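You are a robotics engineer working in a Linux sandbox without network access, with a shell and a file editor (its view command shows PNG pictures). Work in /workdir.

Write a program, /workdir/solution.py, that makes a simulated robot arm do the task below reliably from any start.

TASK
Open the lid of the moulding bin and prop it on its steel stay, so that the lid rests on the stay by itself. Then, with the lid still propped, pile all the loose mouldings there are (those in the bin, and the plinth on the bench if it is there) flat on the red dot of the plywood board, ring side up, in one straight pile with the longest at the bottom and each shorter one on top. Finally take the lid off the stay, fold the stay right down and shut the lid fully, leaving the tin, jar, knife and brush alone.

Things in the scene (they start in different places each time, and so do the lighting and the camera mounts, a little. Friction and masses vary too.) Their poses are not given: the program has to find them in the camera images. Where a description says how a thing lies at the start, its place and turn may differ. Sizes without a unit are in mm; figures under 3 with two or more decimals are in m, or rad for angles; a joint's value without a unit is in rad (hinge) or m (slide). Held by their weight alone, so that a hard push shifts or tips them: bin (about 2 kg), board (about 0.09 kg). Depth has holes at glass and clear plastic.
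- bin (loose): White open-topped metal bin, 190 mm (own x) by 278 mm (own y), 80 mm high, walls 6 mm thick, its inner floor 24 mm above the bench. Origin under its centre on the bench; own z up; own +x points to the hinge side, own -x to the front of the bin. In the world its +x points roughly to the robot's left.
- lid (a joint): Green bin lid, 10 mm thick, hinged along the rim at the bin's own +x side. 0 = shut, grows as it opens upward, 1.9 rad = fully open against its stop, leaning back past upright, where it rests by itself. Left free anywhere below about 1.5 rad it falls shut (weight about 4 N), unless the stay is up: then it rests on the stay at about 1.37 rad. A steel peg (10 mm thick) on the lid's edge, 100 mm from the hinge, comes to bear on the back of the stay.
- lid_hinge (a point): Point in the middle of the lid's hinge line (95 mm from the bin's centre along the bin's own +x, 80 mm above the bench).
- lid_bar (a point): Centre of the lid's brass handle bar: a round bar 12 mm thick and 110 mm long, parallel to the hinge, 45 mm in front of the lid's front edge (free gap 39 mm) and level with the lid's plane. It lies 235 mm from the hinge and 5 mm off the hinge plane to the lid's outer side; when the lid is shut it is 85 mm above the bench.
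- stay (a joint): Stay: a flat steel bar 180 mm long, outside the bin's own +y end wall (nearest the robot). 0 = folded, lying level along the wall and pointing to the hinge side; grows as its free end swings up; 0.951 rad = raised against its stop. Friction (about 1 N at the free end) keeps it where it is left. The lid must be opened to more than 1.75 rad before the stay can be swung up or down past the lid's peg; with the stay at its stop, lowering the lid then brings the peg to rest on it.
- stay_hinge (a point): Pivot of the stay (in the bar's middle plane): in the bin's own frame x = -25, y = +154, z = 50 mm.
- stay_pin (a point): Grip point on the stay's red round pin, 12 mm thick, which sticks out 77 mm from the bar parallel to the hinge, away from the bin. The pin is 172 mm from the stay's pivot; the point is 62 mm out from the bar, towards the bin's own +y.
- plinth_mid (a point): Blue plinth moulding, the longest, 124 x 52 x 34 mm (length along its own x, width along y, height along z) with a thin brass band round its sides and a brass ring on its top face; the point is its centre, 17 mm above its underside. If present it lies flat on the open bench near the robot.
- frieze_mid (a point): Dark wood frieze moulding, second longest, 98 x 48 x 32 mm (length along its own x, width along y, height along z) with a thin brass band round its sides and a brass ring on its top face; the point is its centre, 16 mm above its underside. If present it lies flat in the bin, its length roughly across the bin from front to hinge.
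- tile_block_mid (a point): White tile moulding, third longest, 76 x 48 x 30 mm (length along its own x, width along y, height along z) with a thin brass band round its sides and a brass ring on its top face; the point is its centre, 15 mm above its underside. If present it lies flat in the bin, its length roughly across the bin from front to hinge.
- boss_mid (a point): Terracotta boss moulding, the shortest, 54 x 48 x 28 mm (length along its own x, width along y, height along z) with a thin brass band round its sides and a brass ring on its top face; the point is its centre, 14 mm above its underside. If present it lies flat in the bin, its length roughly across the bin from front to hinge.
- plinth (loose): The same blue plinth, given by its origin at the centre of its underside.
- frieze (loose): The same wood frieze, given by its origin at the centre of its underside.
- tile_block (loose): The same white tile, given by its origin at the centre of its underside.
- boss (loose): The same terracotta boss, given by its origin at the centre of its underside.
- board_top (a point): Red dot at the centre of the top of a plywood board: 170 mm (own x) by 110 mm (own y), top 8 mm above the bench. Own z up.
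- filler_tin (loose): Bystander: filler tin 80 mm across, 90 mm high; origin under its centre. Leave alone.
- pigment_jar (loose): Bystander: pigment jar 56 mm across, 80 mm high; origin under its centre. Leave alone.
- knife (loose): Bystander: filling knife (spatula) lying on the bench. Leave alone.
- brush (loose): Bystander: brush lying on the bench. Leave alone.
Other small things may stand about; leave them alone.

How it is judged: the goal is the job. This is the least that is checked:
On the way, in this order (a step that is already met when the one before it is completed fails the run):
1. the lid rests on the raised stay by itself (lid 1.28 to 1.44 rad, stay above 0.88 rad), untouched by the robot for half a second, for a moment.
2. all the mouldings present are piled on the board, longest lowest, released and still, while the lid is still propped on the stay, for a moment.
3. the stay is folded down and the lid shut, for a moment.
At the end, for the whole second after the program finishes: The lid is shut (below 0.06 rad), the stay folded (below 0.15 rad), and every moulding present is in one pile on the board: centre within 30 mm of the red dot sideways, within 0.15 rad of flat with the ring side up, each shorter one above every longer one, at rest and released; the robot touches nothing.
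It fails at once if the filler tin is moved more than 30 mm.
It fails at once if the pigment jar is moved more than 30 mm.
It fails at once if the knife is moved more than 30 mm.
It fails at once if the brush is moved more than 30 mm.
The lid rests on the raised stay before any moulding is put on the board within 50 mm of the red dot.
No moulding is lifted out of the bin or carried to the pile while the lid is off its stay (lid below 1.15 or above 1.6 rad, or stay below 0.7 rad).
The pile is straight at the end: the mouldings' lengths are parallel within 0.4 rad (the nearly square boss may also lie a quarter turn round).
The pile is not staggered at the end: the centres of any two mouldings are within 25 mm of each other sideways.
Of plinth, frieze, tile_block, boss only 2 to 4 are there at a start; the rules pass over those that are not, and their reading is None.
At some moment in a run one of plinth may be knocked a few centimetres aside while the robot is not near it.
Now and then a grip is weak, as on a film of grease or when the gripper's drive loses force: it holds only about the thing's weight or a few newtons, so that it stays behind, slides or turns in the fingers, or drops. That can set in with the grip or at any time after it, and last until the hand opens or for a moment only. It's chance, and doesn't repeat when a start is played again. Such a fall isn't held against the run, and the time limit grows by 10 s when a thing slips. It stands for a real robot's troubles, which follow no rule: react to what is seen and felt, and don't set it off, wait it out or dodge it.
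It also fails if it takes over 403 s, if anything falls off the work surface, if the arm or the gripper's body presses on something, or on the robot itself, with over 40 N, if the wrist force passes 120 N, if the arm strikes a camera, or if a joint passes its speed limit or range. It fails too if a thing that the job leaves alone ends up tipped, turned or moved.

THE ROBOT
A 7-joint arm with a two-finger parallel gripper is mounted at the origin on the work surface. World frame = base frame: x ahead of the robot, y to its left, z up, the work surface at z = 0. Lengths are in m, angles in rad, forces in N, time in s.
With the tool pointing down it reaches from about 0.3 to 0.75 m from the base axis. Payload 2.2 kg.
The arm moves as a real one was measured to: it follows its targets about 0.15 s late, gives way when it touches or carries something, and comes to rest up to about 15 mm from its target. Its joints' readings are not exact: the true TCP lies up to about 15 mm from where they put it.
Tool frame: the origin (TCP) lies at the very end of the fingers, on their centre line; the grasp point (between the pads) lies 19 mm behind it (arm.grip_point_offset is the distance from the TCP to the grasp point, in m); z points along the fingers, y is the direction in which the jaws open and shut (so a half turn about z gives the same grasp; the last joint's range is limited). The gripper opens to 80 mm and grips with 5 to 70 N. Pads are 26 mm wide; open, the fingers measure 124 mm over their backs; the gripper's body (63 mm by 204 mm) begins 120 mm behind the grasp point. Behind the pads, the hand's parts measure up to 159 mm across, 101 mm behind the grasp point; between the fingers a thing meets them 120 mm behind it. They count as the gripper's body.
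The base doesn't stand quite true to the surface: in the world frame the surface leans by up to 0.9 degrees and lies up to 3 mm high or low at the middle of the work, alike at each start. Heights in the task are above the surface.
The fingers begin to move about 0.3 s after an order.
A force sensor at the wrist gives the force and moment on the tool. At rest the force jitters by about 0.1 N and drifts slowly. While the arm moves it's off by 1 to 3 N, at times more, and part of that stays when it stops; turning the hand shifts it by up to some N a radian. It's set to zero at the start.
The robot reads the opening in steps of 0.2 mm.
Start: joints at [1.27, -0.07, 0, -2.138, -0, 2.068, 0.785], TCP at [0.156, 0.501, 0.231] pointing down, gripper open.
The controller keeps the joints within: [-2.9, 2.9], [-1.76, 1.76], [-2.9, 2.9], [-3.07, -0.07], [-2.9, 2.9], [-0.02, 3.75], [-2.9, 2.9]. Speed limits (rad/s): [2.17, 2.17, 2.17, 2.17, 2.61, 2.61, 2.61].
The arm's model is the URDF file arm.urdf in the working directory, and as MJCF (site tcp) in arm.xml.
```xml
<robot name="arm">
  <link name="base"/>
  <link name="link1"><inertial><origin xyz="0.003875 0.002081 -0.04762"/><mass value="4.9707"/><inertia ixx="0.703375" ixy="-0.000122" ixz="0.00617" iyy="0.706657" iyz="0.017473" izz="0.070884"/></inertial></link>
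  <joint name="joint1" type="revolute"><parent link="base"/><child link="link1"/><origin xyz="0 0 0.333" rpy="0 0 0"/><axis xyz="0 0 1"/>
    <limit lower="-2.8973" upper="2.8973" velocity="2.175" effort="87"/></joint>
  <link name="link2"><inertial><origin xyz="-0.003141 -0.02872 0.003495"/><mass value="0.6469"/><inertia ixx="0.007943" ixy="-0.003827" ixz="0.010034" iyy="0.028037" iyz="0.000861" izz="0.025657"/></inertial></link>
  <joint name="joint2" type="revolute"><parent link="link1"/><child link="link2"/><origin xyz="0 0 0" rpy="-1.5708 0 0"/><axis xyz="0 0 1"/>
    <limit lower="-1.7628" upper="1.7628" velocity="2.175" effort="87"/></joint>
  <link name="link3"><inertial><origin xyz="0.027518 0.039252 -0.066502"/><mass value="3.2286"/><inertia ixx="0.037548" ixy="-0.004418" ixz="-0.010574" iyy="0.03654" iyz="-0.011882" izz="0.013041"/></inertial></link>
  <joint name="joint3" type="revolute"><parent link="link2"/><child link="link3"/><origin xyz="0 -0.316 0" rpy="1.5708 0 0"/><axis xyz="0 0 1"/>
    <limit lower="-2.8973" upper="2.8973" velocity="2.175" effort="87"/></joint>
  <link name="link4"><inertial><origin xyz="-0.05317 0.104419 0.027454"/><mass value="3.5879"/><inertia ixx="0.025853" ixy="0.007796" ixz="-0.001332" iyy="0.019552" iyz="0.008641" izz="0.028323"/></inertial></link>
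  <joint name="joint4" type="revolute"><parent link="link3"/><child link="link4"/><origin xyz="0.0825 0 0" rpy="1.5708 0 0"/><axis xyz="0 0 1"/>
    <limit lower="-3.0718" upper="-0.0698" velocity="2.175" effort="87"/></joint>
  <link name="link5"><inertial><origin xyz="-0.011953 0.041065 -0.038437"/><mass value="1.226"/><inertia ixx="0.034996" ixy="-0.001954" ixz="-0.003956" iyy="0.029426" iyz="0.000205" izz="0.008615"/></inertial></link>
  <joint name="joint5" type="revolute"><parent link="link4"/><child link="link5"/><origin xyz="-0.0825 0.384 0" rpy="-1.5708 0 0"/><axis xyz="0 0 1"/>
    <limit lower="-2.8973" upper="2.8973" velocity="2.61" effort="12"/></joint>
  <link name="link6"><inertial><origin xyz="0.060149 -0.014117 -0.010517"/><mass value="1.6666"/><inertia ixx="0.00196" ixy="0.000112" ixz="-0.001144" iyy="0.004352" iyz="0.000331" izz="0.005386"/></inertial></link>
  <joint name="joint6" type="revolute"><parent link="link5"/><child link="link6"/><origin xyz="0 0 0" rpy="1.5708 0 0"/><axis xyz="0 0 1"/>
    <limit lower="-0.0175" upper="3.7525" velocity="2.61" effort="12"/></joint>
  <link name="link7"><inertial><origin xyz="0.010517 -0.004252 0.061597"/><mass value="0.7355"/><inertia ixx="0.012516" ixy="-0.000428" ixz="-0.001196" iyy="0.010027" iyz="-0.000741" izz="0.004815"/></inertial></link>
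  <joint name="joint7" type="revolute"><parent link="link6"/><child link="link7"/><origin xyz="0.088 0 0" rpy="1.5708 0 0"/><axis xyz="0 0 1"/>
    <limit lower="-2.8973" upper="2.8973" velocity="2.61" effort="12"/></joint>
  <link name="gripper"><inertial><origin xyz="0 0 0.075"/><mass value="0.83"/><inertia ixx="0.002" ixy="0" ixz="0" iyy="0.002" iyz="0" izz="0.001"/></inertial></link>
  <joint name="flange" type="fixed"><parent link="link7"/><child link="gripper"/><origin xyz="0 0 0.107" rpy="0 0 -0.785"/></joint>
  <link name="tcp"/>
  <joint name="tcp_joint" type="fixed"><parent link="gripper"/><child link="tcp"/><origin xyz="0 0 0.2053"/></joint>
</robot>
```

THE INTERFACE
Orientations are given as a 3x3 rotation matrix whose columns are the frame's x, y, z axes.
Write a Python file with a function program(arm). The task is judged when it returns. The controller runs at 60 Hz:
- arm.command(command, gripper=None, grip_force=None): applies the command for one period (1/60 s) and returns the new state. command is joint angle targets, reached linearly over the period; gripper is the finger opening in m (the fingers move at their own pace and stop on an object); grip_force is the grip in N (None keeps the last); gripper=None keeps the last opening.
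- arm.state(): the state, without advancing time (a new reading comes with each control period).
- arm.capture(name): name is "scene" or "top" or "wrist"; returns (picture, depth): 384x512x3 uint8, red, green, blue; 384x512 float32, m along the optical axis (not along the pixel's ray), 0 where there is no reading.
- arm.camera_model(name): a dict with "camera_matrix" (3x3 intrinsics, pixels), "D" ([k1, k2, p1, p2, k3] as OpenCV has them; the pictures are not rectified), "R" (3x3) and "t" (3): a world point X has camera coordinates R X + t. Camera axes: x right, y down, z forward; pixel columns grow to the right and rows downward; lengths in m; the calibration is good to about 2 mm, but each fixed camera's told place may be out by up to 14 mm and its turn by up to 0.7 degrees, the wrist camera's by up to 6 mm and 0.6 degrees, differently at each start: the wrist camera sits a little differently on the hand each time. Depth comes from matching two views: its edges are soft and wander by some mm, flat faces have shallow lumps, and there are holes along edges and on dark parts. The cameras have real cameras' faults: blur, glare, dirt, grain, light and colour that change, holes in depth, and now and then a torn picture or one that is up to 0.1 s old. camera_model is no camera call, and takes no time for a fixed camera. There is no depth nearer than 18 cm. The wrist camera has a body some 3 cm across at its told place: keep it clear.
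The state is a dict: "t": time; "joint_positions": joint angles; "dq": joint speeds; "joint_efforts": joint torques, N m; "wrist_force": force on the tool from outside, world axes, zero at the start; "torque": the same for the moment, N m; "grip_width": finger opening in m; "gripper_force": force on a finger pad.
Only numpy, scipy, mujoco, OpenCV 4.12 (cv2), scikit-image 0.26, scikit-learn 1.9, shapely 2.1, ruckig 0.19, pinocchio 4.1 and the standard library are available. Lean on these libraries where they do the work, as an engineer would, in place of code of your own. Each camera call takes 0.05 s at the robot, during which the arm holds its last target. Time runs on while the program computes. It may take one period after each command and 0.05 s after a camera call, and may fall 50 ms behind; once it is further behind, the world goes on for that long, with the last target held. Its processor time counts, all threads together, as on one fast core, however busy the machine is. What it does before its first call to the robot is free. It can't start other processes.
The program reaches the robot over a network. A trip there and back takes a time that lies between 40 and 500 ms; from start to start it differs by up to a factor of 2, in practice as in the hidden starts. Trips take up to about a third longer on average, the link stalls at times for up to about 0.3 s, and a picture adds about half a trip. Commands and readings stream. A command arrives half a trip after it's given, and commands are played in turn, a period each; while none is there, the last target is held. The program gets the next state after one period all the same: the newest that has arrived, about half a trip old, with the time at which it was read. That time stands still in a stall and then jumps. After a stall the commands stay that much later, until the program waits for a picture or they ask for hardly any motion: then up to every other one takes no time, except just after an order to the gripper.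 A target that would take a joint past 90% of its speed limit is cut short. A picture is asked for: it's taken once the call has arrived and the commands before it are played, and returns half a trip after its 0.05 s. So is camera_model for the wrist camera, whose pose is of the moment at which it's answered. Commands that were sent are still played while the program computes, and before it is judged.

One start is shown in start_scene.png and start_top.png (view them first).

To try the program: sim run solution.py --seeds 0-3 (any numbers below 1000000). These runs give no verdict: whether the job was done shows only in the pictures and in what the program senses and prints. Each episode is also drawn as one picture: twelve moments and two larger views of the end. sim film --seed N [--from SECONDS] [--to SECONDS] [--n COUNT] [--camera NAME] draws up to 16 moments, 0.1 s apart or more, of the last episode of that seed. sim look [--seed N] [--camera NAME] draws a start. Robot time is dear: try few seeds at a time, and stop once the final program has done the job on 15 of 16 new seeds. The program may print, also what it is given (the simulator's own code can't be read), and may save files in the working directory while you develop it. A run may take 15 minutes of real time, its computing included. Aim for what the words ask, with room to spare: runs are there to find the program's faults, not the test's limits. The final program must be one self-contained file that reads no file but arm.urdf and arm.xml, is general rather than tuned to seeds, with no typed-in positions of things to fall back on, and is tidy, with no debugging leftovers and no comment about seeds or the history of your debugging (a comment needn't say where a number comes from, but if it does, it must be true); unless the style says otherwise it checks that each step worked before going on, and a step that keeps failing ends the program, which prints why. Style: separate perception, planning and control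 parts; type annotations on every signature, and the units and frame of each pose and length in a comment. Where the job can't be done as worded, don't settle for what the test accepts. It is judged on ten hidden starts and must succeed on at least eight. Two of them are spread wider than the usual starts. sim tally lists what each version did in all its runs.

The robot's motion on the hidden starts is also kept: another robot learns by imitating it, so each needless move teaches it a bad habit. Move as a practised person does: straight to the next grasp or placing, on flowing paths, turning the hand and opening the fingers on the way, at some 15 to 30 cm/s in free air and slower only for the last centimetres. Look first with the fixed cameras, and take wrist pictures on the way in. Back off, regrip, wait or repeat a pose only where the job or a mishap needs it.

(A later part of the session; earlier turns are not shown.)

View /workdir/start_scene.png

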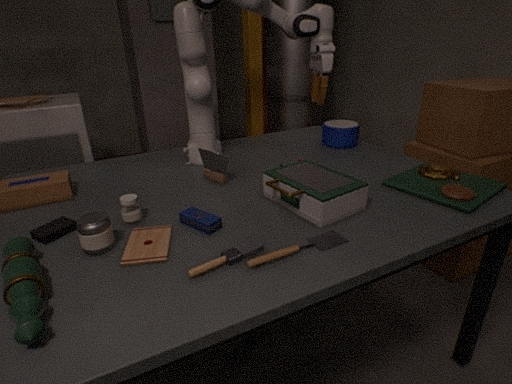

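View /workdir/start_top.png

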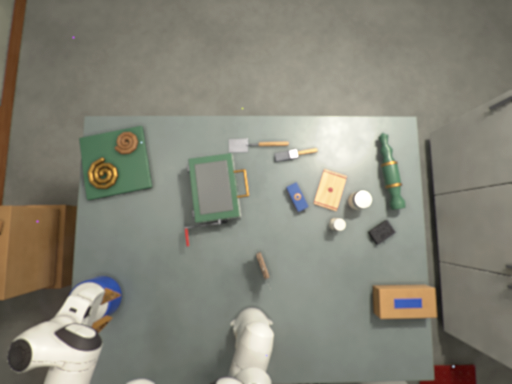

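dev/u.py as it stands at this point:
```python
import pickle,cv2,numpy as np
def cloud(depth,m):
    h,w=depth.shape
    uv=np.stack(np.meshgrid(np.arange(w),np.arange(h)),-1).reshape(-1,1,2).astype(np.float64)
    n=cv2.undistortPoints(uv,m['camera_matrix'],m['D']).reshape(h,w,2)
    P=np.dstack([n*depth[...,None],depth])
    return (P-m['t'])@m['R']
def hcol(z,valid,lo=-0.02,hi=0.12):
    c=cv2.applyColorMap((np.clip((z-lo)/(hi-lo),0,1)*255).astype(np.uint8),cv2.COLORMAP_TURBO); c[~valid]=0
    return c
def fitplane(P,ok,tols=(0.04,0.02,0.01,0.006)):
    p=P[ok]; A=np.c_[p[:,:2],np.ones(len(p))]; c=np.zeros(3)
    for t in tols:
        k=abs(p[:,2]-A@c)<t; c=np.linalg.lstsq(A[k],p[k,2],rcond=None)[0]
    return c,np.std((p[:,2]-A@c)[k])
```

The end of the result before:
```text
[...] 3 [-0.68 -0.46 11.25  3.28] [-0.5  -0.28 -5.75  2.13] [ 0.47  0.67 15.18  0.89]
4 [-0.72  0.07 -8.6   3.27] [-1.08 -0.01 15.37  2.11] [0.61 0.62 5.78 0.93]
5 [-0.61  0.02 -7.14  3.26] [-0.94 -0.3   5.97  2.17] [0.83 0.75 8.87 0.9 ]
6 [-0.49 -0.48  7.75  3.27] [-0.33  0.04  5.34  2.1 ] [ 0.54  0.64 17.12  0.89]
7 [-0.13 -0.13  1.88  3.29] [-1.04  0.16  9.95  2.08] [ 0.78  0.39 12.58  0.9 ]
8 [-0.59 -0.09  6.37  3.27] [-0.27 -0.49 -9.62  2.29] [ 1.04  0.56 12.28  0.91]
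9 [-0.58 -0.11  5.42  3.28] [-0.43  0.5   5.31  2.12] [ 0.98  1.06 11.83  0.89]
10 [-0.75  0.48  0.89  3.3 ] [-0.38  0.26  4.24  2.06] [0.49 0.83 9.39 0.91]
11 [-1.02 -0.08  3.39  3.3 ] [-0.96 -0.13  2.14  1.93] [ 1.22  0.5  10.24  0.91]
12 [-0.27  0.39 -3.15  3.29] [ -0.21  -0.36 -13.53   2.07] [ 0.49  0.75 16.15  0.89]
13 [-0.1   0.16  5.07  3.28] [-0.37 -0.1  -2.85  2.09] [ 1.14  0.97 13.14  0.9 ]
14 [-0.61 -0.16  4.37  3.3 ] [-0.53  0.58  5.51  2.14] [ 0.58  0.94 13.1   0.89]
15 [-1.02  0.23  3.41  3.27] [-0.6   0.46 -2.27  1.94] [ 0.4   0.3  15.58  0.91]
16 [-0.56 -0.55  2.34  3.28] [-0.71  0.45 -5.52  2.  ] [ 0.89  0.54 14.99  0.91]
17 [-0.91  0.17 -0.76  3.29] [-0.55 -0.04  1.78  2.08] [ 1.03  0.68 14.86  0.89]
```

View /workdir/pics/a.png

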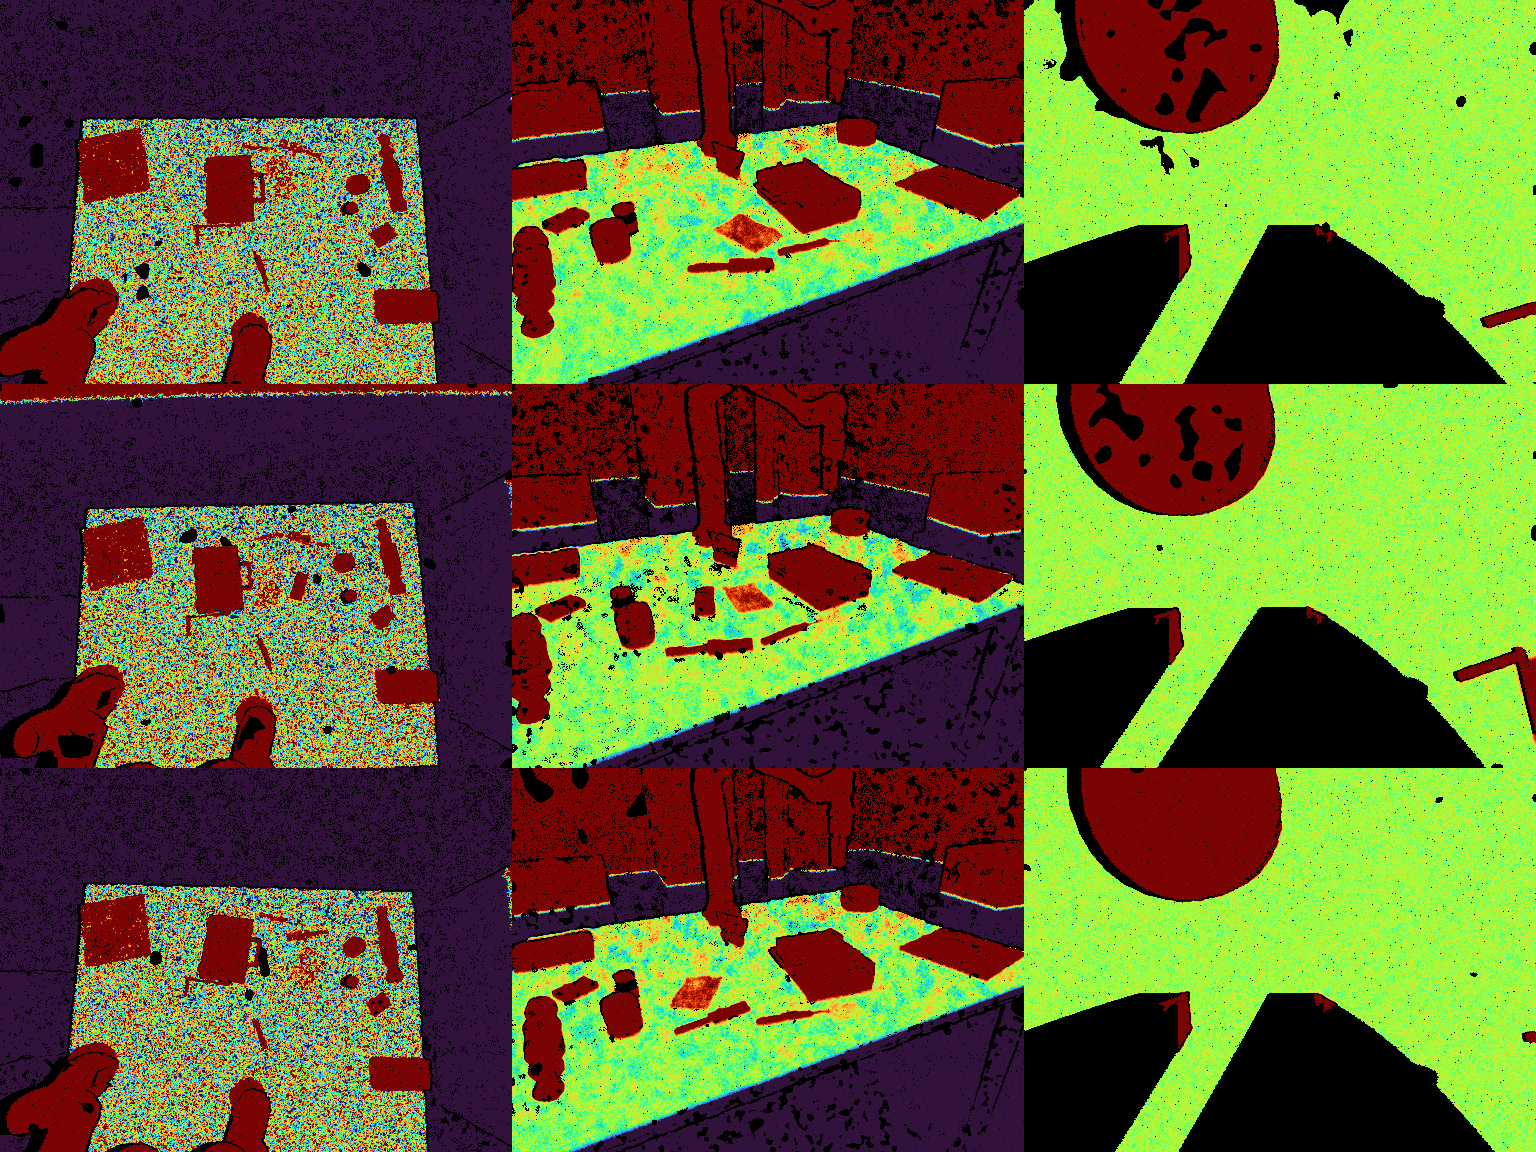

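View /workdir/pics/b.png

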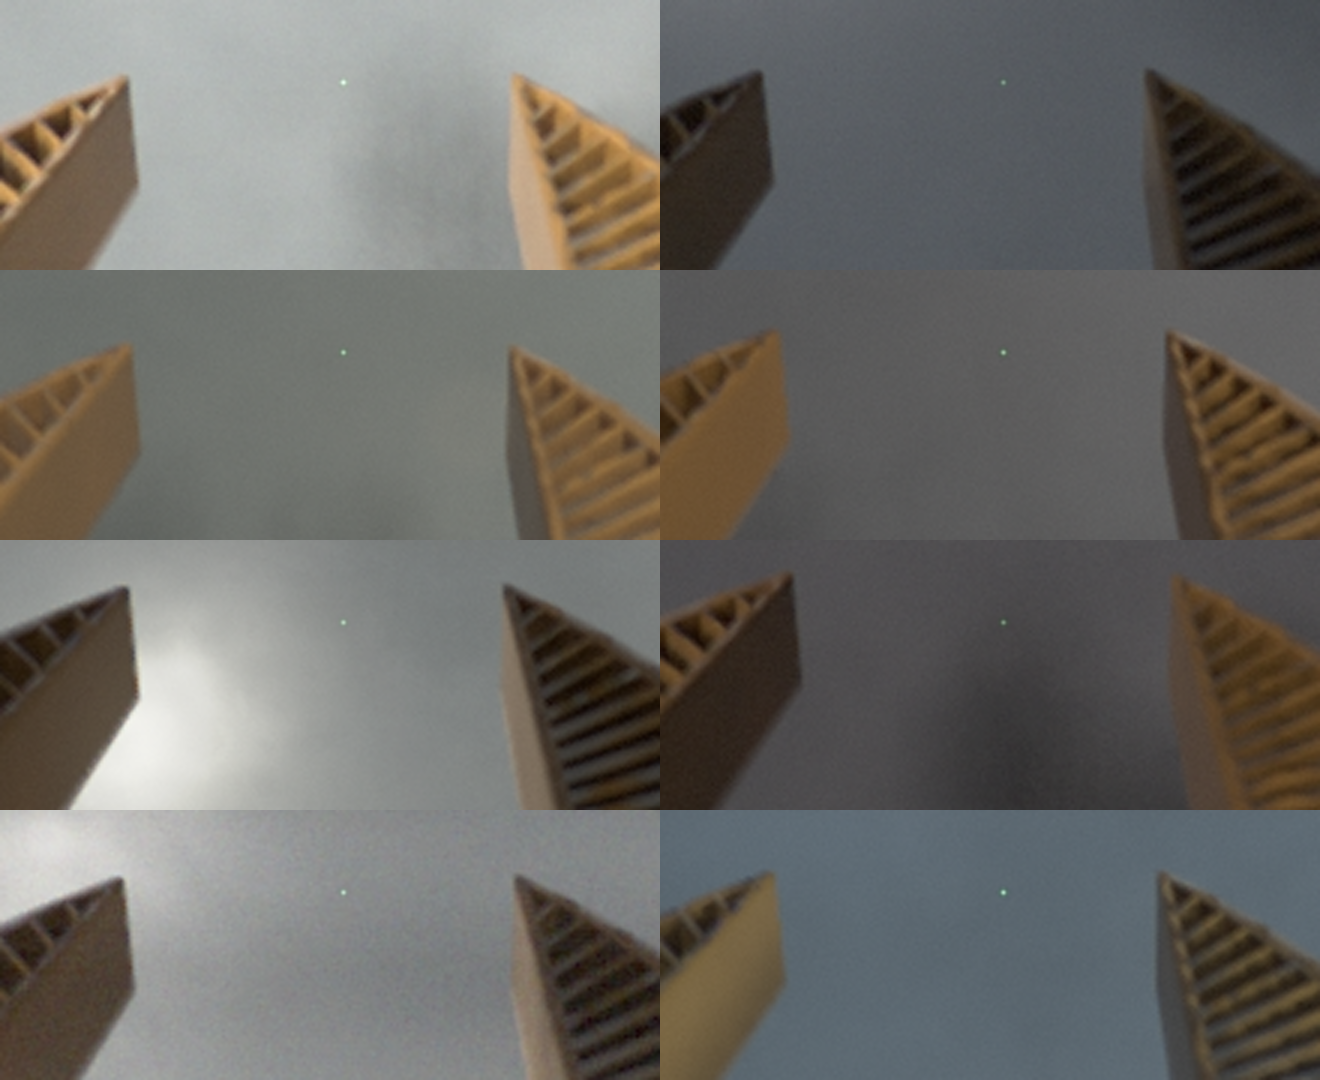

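```bash
cd /workdir; cat > dev/explore.py <<'E'
import numpy as np, pickle, mujoco, time
from scipy.spatial.transform import Rotation as Rot
M=mujoco.MjModel.from_xml_path('arm.xml');D=mujoco.MjData(M)
def fk(q):
    D.qpos[:]=q;mujoco.mj_kinematics(M,D);mujoco.mj_comPos(M,D)
    return D.site_xpos[0].copy(),D.site_xmat[0].reshape(3,3).copy()
def ik(q,p,R,n=30):
    q=q.copy();J=np.zeros((6,7))
    for _ in range(n):
        p0,R0=fk(q);mujoco.mj_jacSite(M,D,J[:3],J[3:],0)
        e=np.r_[p-p0,Rot.from_matrix(R@R0.T).as_rotvec()]
        Ji=J.T@np.linalg.inv(J@J.T+1e-4*np.eye(6))
        z=np.zeros(7);z[2]=-0.2*q[2]
        dq=Ji@e+(np.eye(7)-Ji@J)@z
        q+=dq*min(1,0.3/abs(dq).max())
    return q
def ori(yaw,tilt=0,roll=0):
    return (Rot.from_euler('z',yaw)*Rot.from_euler('y',-tilt)*Rot.from_euler('x',np.pi+roll)).as_matrix()
W=[(0.3,0.35,0.2,0.6,0.3,0),(0.45,0.15,0.22,0,0.3,0),(0.52,0.0,0.16,0,0.3,0),(0.52,-0.2,0.16,0,0,0),(0.5,-0.15,0.2,1.57,0.3,0),(0.5,0.1,0.2,1.57,0.3,0),
(0.55,0.3,0.3,0,0.3,0),(0.62,0.0,0.35,0,0.3,0.3),(0.4,-0.1,0.3,-1.2,0.0,0),(0.45,0.0,0.25,0,0,-0.4),(0.33,0.28,0.13,0,0.35,0),(0.65,-0.15,0.16,0.5,0.4,0),(0.5,0.0,0.3,2.6,0.1,0)]
def program(arm):
    s=arm.state();q=s['joint_positions'].copy();log=[];shots=[]
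    top=(arm.capture('top'),arm.camera_model('top'));sc=(arm.capture('scene'),arm.camera_model('scene'))
    shots.append((arm.capture('wrist'),arm.camera_model('wrist'),arm.state()))
    for w in W:
        q1=ik(q,np.array(w[:3]),ori(*w[3:]))
        T=max(abs(q1-q).max()/0.8,np.linalg.norm(fk(q)[0]-w[:3])/0.17,0.8);n=int(T*60)
        for i in range(n+55):
            u=min(1,(i+1)/n);u=u**3*(10-15*u+6*u*u);c=q+(q1-q)*u
            log.append((c,arm.command(c)))
        q=q1
        a=arm.capture('wrist');s=arm.state()
        shots.append((a,arm.camera_model('wrist'),s))
        print(log[-1][1]['t'],s['t'],arm.state()['t'],np.round(1000*(fk(s['joint_positions'])[0]-w[:3]),1),np.round(1000*(s['joint_positions']-q),1),np.round(s['wrist_force'],1))
    pickle.dump((log,shots,top,sc),open('data/ex_%d.pkl'%int(time.time()*1000%1e8),'wb'))
E
sim run dev/explore.py --seeds 3; ls data/ex*
```

```text
seed 3: ran (42.6 s, 0.05 s of it while the program computed)
  peaks (forces smoothed over 0.04 s; joint_speed as a share of its limit): {'wrist_N': 2.63, 'joint_speed': 0.57}
  printed:
    3.0167 3.2917 3.4583 [-3.9 -0.9 -4.4] [ 14.7  16.7 -14.9  16.6  23.1 -29.8 -27. ] [ 0.  -0.6 -0.2]
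    5.8333 6.1333 6.275 [-0.9  4.5 -3.2] [ 12.3  -0.8 -14.3 -13.9  23.6  25.9 -27.8] [ 0.2 -0.7 -0.1]
    8.225 8.5 8.6417 [-6.1 -1.4 -3. ] [ 11.4  -2.7 -12.   -1.5 -25.4 -21.1  26. ] [-0.1 -0.9 -0.3]
    10.7167 10.9917 11.1667 [ 0.2 -2.6 -1.5] [ 15.2  -9.1 -12.1 -21.4 -21.3  31.3  23.3] [-0.1 -1.  -0.5]
    14.2833 14.575 14.7083 [ 3.  -5.2 -6.9] [ 20.6   9.5 -15.   -4.4 -18.8  29.3  19.3] [-0.2  0.1 -0.1]
    17.075 17.3667 17.5083 [-1.2 -2.9 -3.7] [-19.5  21.9  16.1  22.8 -16.9 -27.1 -11.7] [-0.4  0.  -0.2]
    21.4083 21.6833 21.825 [-8.4 -4.3 -2.8] [ -9.9 -11.8   5.  -12.   24.1 -17.9 -26.8] [ 0.1 -0.8 -0.1]
    24.575 24.8417 24.9833 [ 4.3 -5.1 -6.1] [  9.2   8.8  -4.9  -4.2 -23.8  25.3  20.9] [ 0.  -0.5 -0.1]
    27.525 27.8 27.9583 [ 6.1  3.8 -3.1] [ 14.6  18.4 -15.3   7.6  17.4   9.3 -17.2] [-0.4 -1.1 -0.3]
    29.6667 29.95 30.1 [-4.5  1.3 -3.5] [-17.8   2.2  14.9  -2.4  18.6  -5.2  10.6] [ 0.3 -0.6 -0.1]
    32.9333 33.2083 33.35 [-0.3 -3.2 -5.5] [-12.5  24.4  15.1  18.7  27.6 -25.7 -27.9] [-0.2 -0.9 -0. ]
    37.4167 37.6833 37.8333 [-3.9 -1.1  0.9] [-15.   39.1 -16.1 -15.5  20.4  24.7  17.4] [ 0.3 -0.5  0.1]
    40.725 41.0333 41.1833 [ -4.6   2.8 110.5] [-30.2 264.5 -24.1  -5.6  28.9  27.2  20.5] [-0.9 -0.1 -0.1]
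seed 3 drawn, picture: /workdir/pics/film_19_3.png
1 run
data/ex_23173991.pkl
```

View /workdir/pics/film_19_3.png

```bash
cd /workdir; mv data/ex_*.pkl data/ex3.pkl; cat >> dev/u.py <<'E'
def plot(series,size=(1600,260),title=''):
    W,H=size; im=np.full((H,W,3),255,np.uint8)
    xs=np.concatenate([s[0] for s in series]); ys=np.concatenate([s[1] for s in series])
    x0,x1,y0,y1=xs.min(),xs.max(),np.nanmin(ys),np.nanmax(ys)+1e-9
    cols=[(0,0,220),(0,160,0),(220,0,0),(0,0,0),(200,0,200),(0,160,200),(150,150,0)]
    X=lambda x:(x-x0)/(x1-x0)*(W-1); Y=lambda y:H-5-(y-y0)/(y1-y0)*(H-10)
    st=1 if x1-x0<30 else 5
    for t in np.arange(np.ceil(x0/st)*st,x1,st): cv2.line(im,(int(X(t)),0),(int(X(t)),H),(225,)*3); cv2.putText(im,'%d'%t,(int(X(t)),H-3),0,0.4,(0,0,0))
    if y0<0<y1: cv2.line(im,(0,int(Y(0))),(W,int(Y(0))),(150,)*3)
    for s,c in zip(series,cols): cv2.polylines(im,[np.c_[X(np.array(s[0])),Y(np.array(s[1]))].astype(np.int32)],False,c,1,cv2.LINE_AA)
    cv2.putText(im,'%s [%.3g, %.3g]'%(title,y0,y1),(5,15),0,0.5,(0,0,0)); return im
E
python3 - <<'E'
import sys; sys.path.insert(0,'dev')
from u import *
np.set_printoptions(precision=3,suppress=True,linewidth=150)
log,shots,top,sc=pickle.load(open('data/ex3.pkl','rb'))
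C=np.array([l[0] for l in log]);Q=np.array([l[1]['joint_positions'] for l in log]);T=np.array([l[1]['t'] for l in log])
print(C[-1],Q[-1]); print(np.round(np.diff(T)[:200]*60,1))
i=np.arange(len(C))/60
ims=[plot([(i[:-230],(Q-np.roll(C,16,0))[:-230,j]*1000),(i[:-230],np.gradient(np.roll(C,16,0)[:,j])[:-230].clip(-.02,.02)*3000)],(1600,200),'j%d'%(j+1)) for j in range(7)]
cv2.imwrite('pics/a.png',np.vstack(ims))
r=[s[0][0][...,::-1] for s in shots[1:13]]
cv2.imwrite('pics/b.png',np.vstack([np.hstack(r[i:i+3]) for i in (0,3,6,9)]))
r=[hcol(cloud(s[0][1],s[1])[...,2],s[0][1]>0) for s in shots[1:13]]
cv2.imwrite('pics/c.png',np.vstack([np.hstack(r[i:i+3]) for i in (0,3,6,9)]))
E
```

View /workdir/pics/a.png

View /workdir/pics/b.png

View /workdir/pics/c.png

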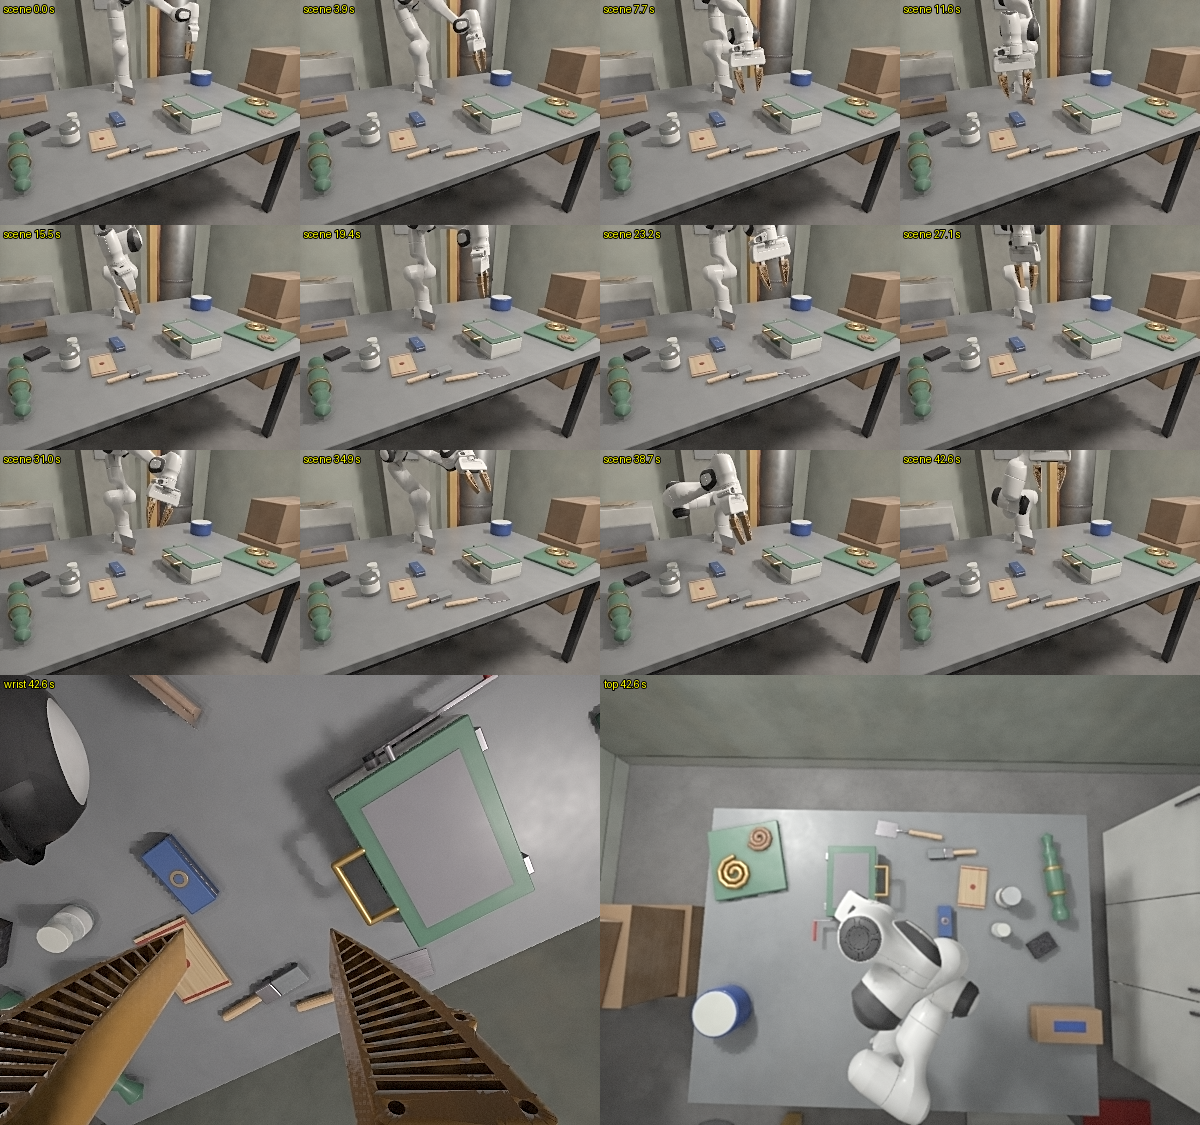

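```text
[ 2.618 -2.014 -0.349 -1.85  -1.811  0.34  -0.9  ] [ 2.588 -1.749 -0.373 -1.855 -1.782  0.367 -0.88 ]
[ 1.   1.   1.5  1.   0.   1.   1.   1.   1.   2.   0.5  1.   1.   1.   1.5  1.   0.5  1.   1.5  1.   1.   1.   0.5  1.   1.   1.   0.5  1.   2.
  1.   1.   1.   1.   1.   0.5  1.   1.   1.   1.5  1.   1.   1.   1.   1.   1.   1.   1.   1.   1.   1.   0.5  1.   1.5  1.   0.5  1.   1.   1.
  1.   1.   1.   1.   1.   1.   1.5  1.   0.   0.5  1.   2.   1.   1.   1.5  1.   1.   1.   1.   1.   0.   0.5  1.   2.5  0.5  1.   1.   1.   1.
  1.   1.   1.   1.5  1.   1.   1.   1.   1.   0.5  1.   1.   1.   1.5  1.   0.   1.   1.   1.   1.5  1.   1.   1.   1.   1.   1.   1.   1.   1.
  1.5  0.5  1.   1.   1.   1.   0.5  1.   0.5  1.   1.   2.  27.5  1.   1.   1.5  1.   1.   1.   0.5  1.   1.   1.   1.   1.   1.5  1.   0.5  1.
  1.   1.   1.   1.   1.   1.   1.5  1.   0.5  1.   1.5  1.   0.   1.   1.   0.5  1.   2.5  1.   1.   0.5  1.   1.5  1.   1.   1.   1.   1.   1.
  1.   1.   1.   0.   1.   1.5  1.   1.   1.   1.   1.   1.   1.   1.   1.   1.   1.   1.5  1.   1.   1.   0.5  1.   0.5  1.   1. ]
```

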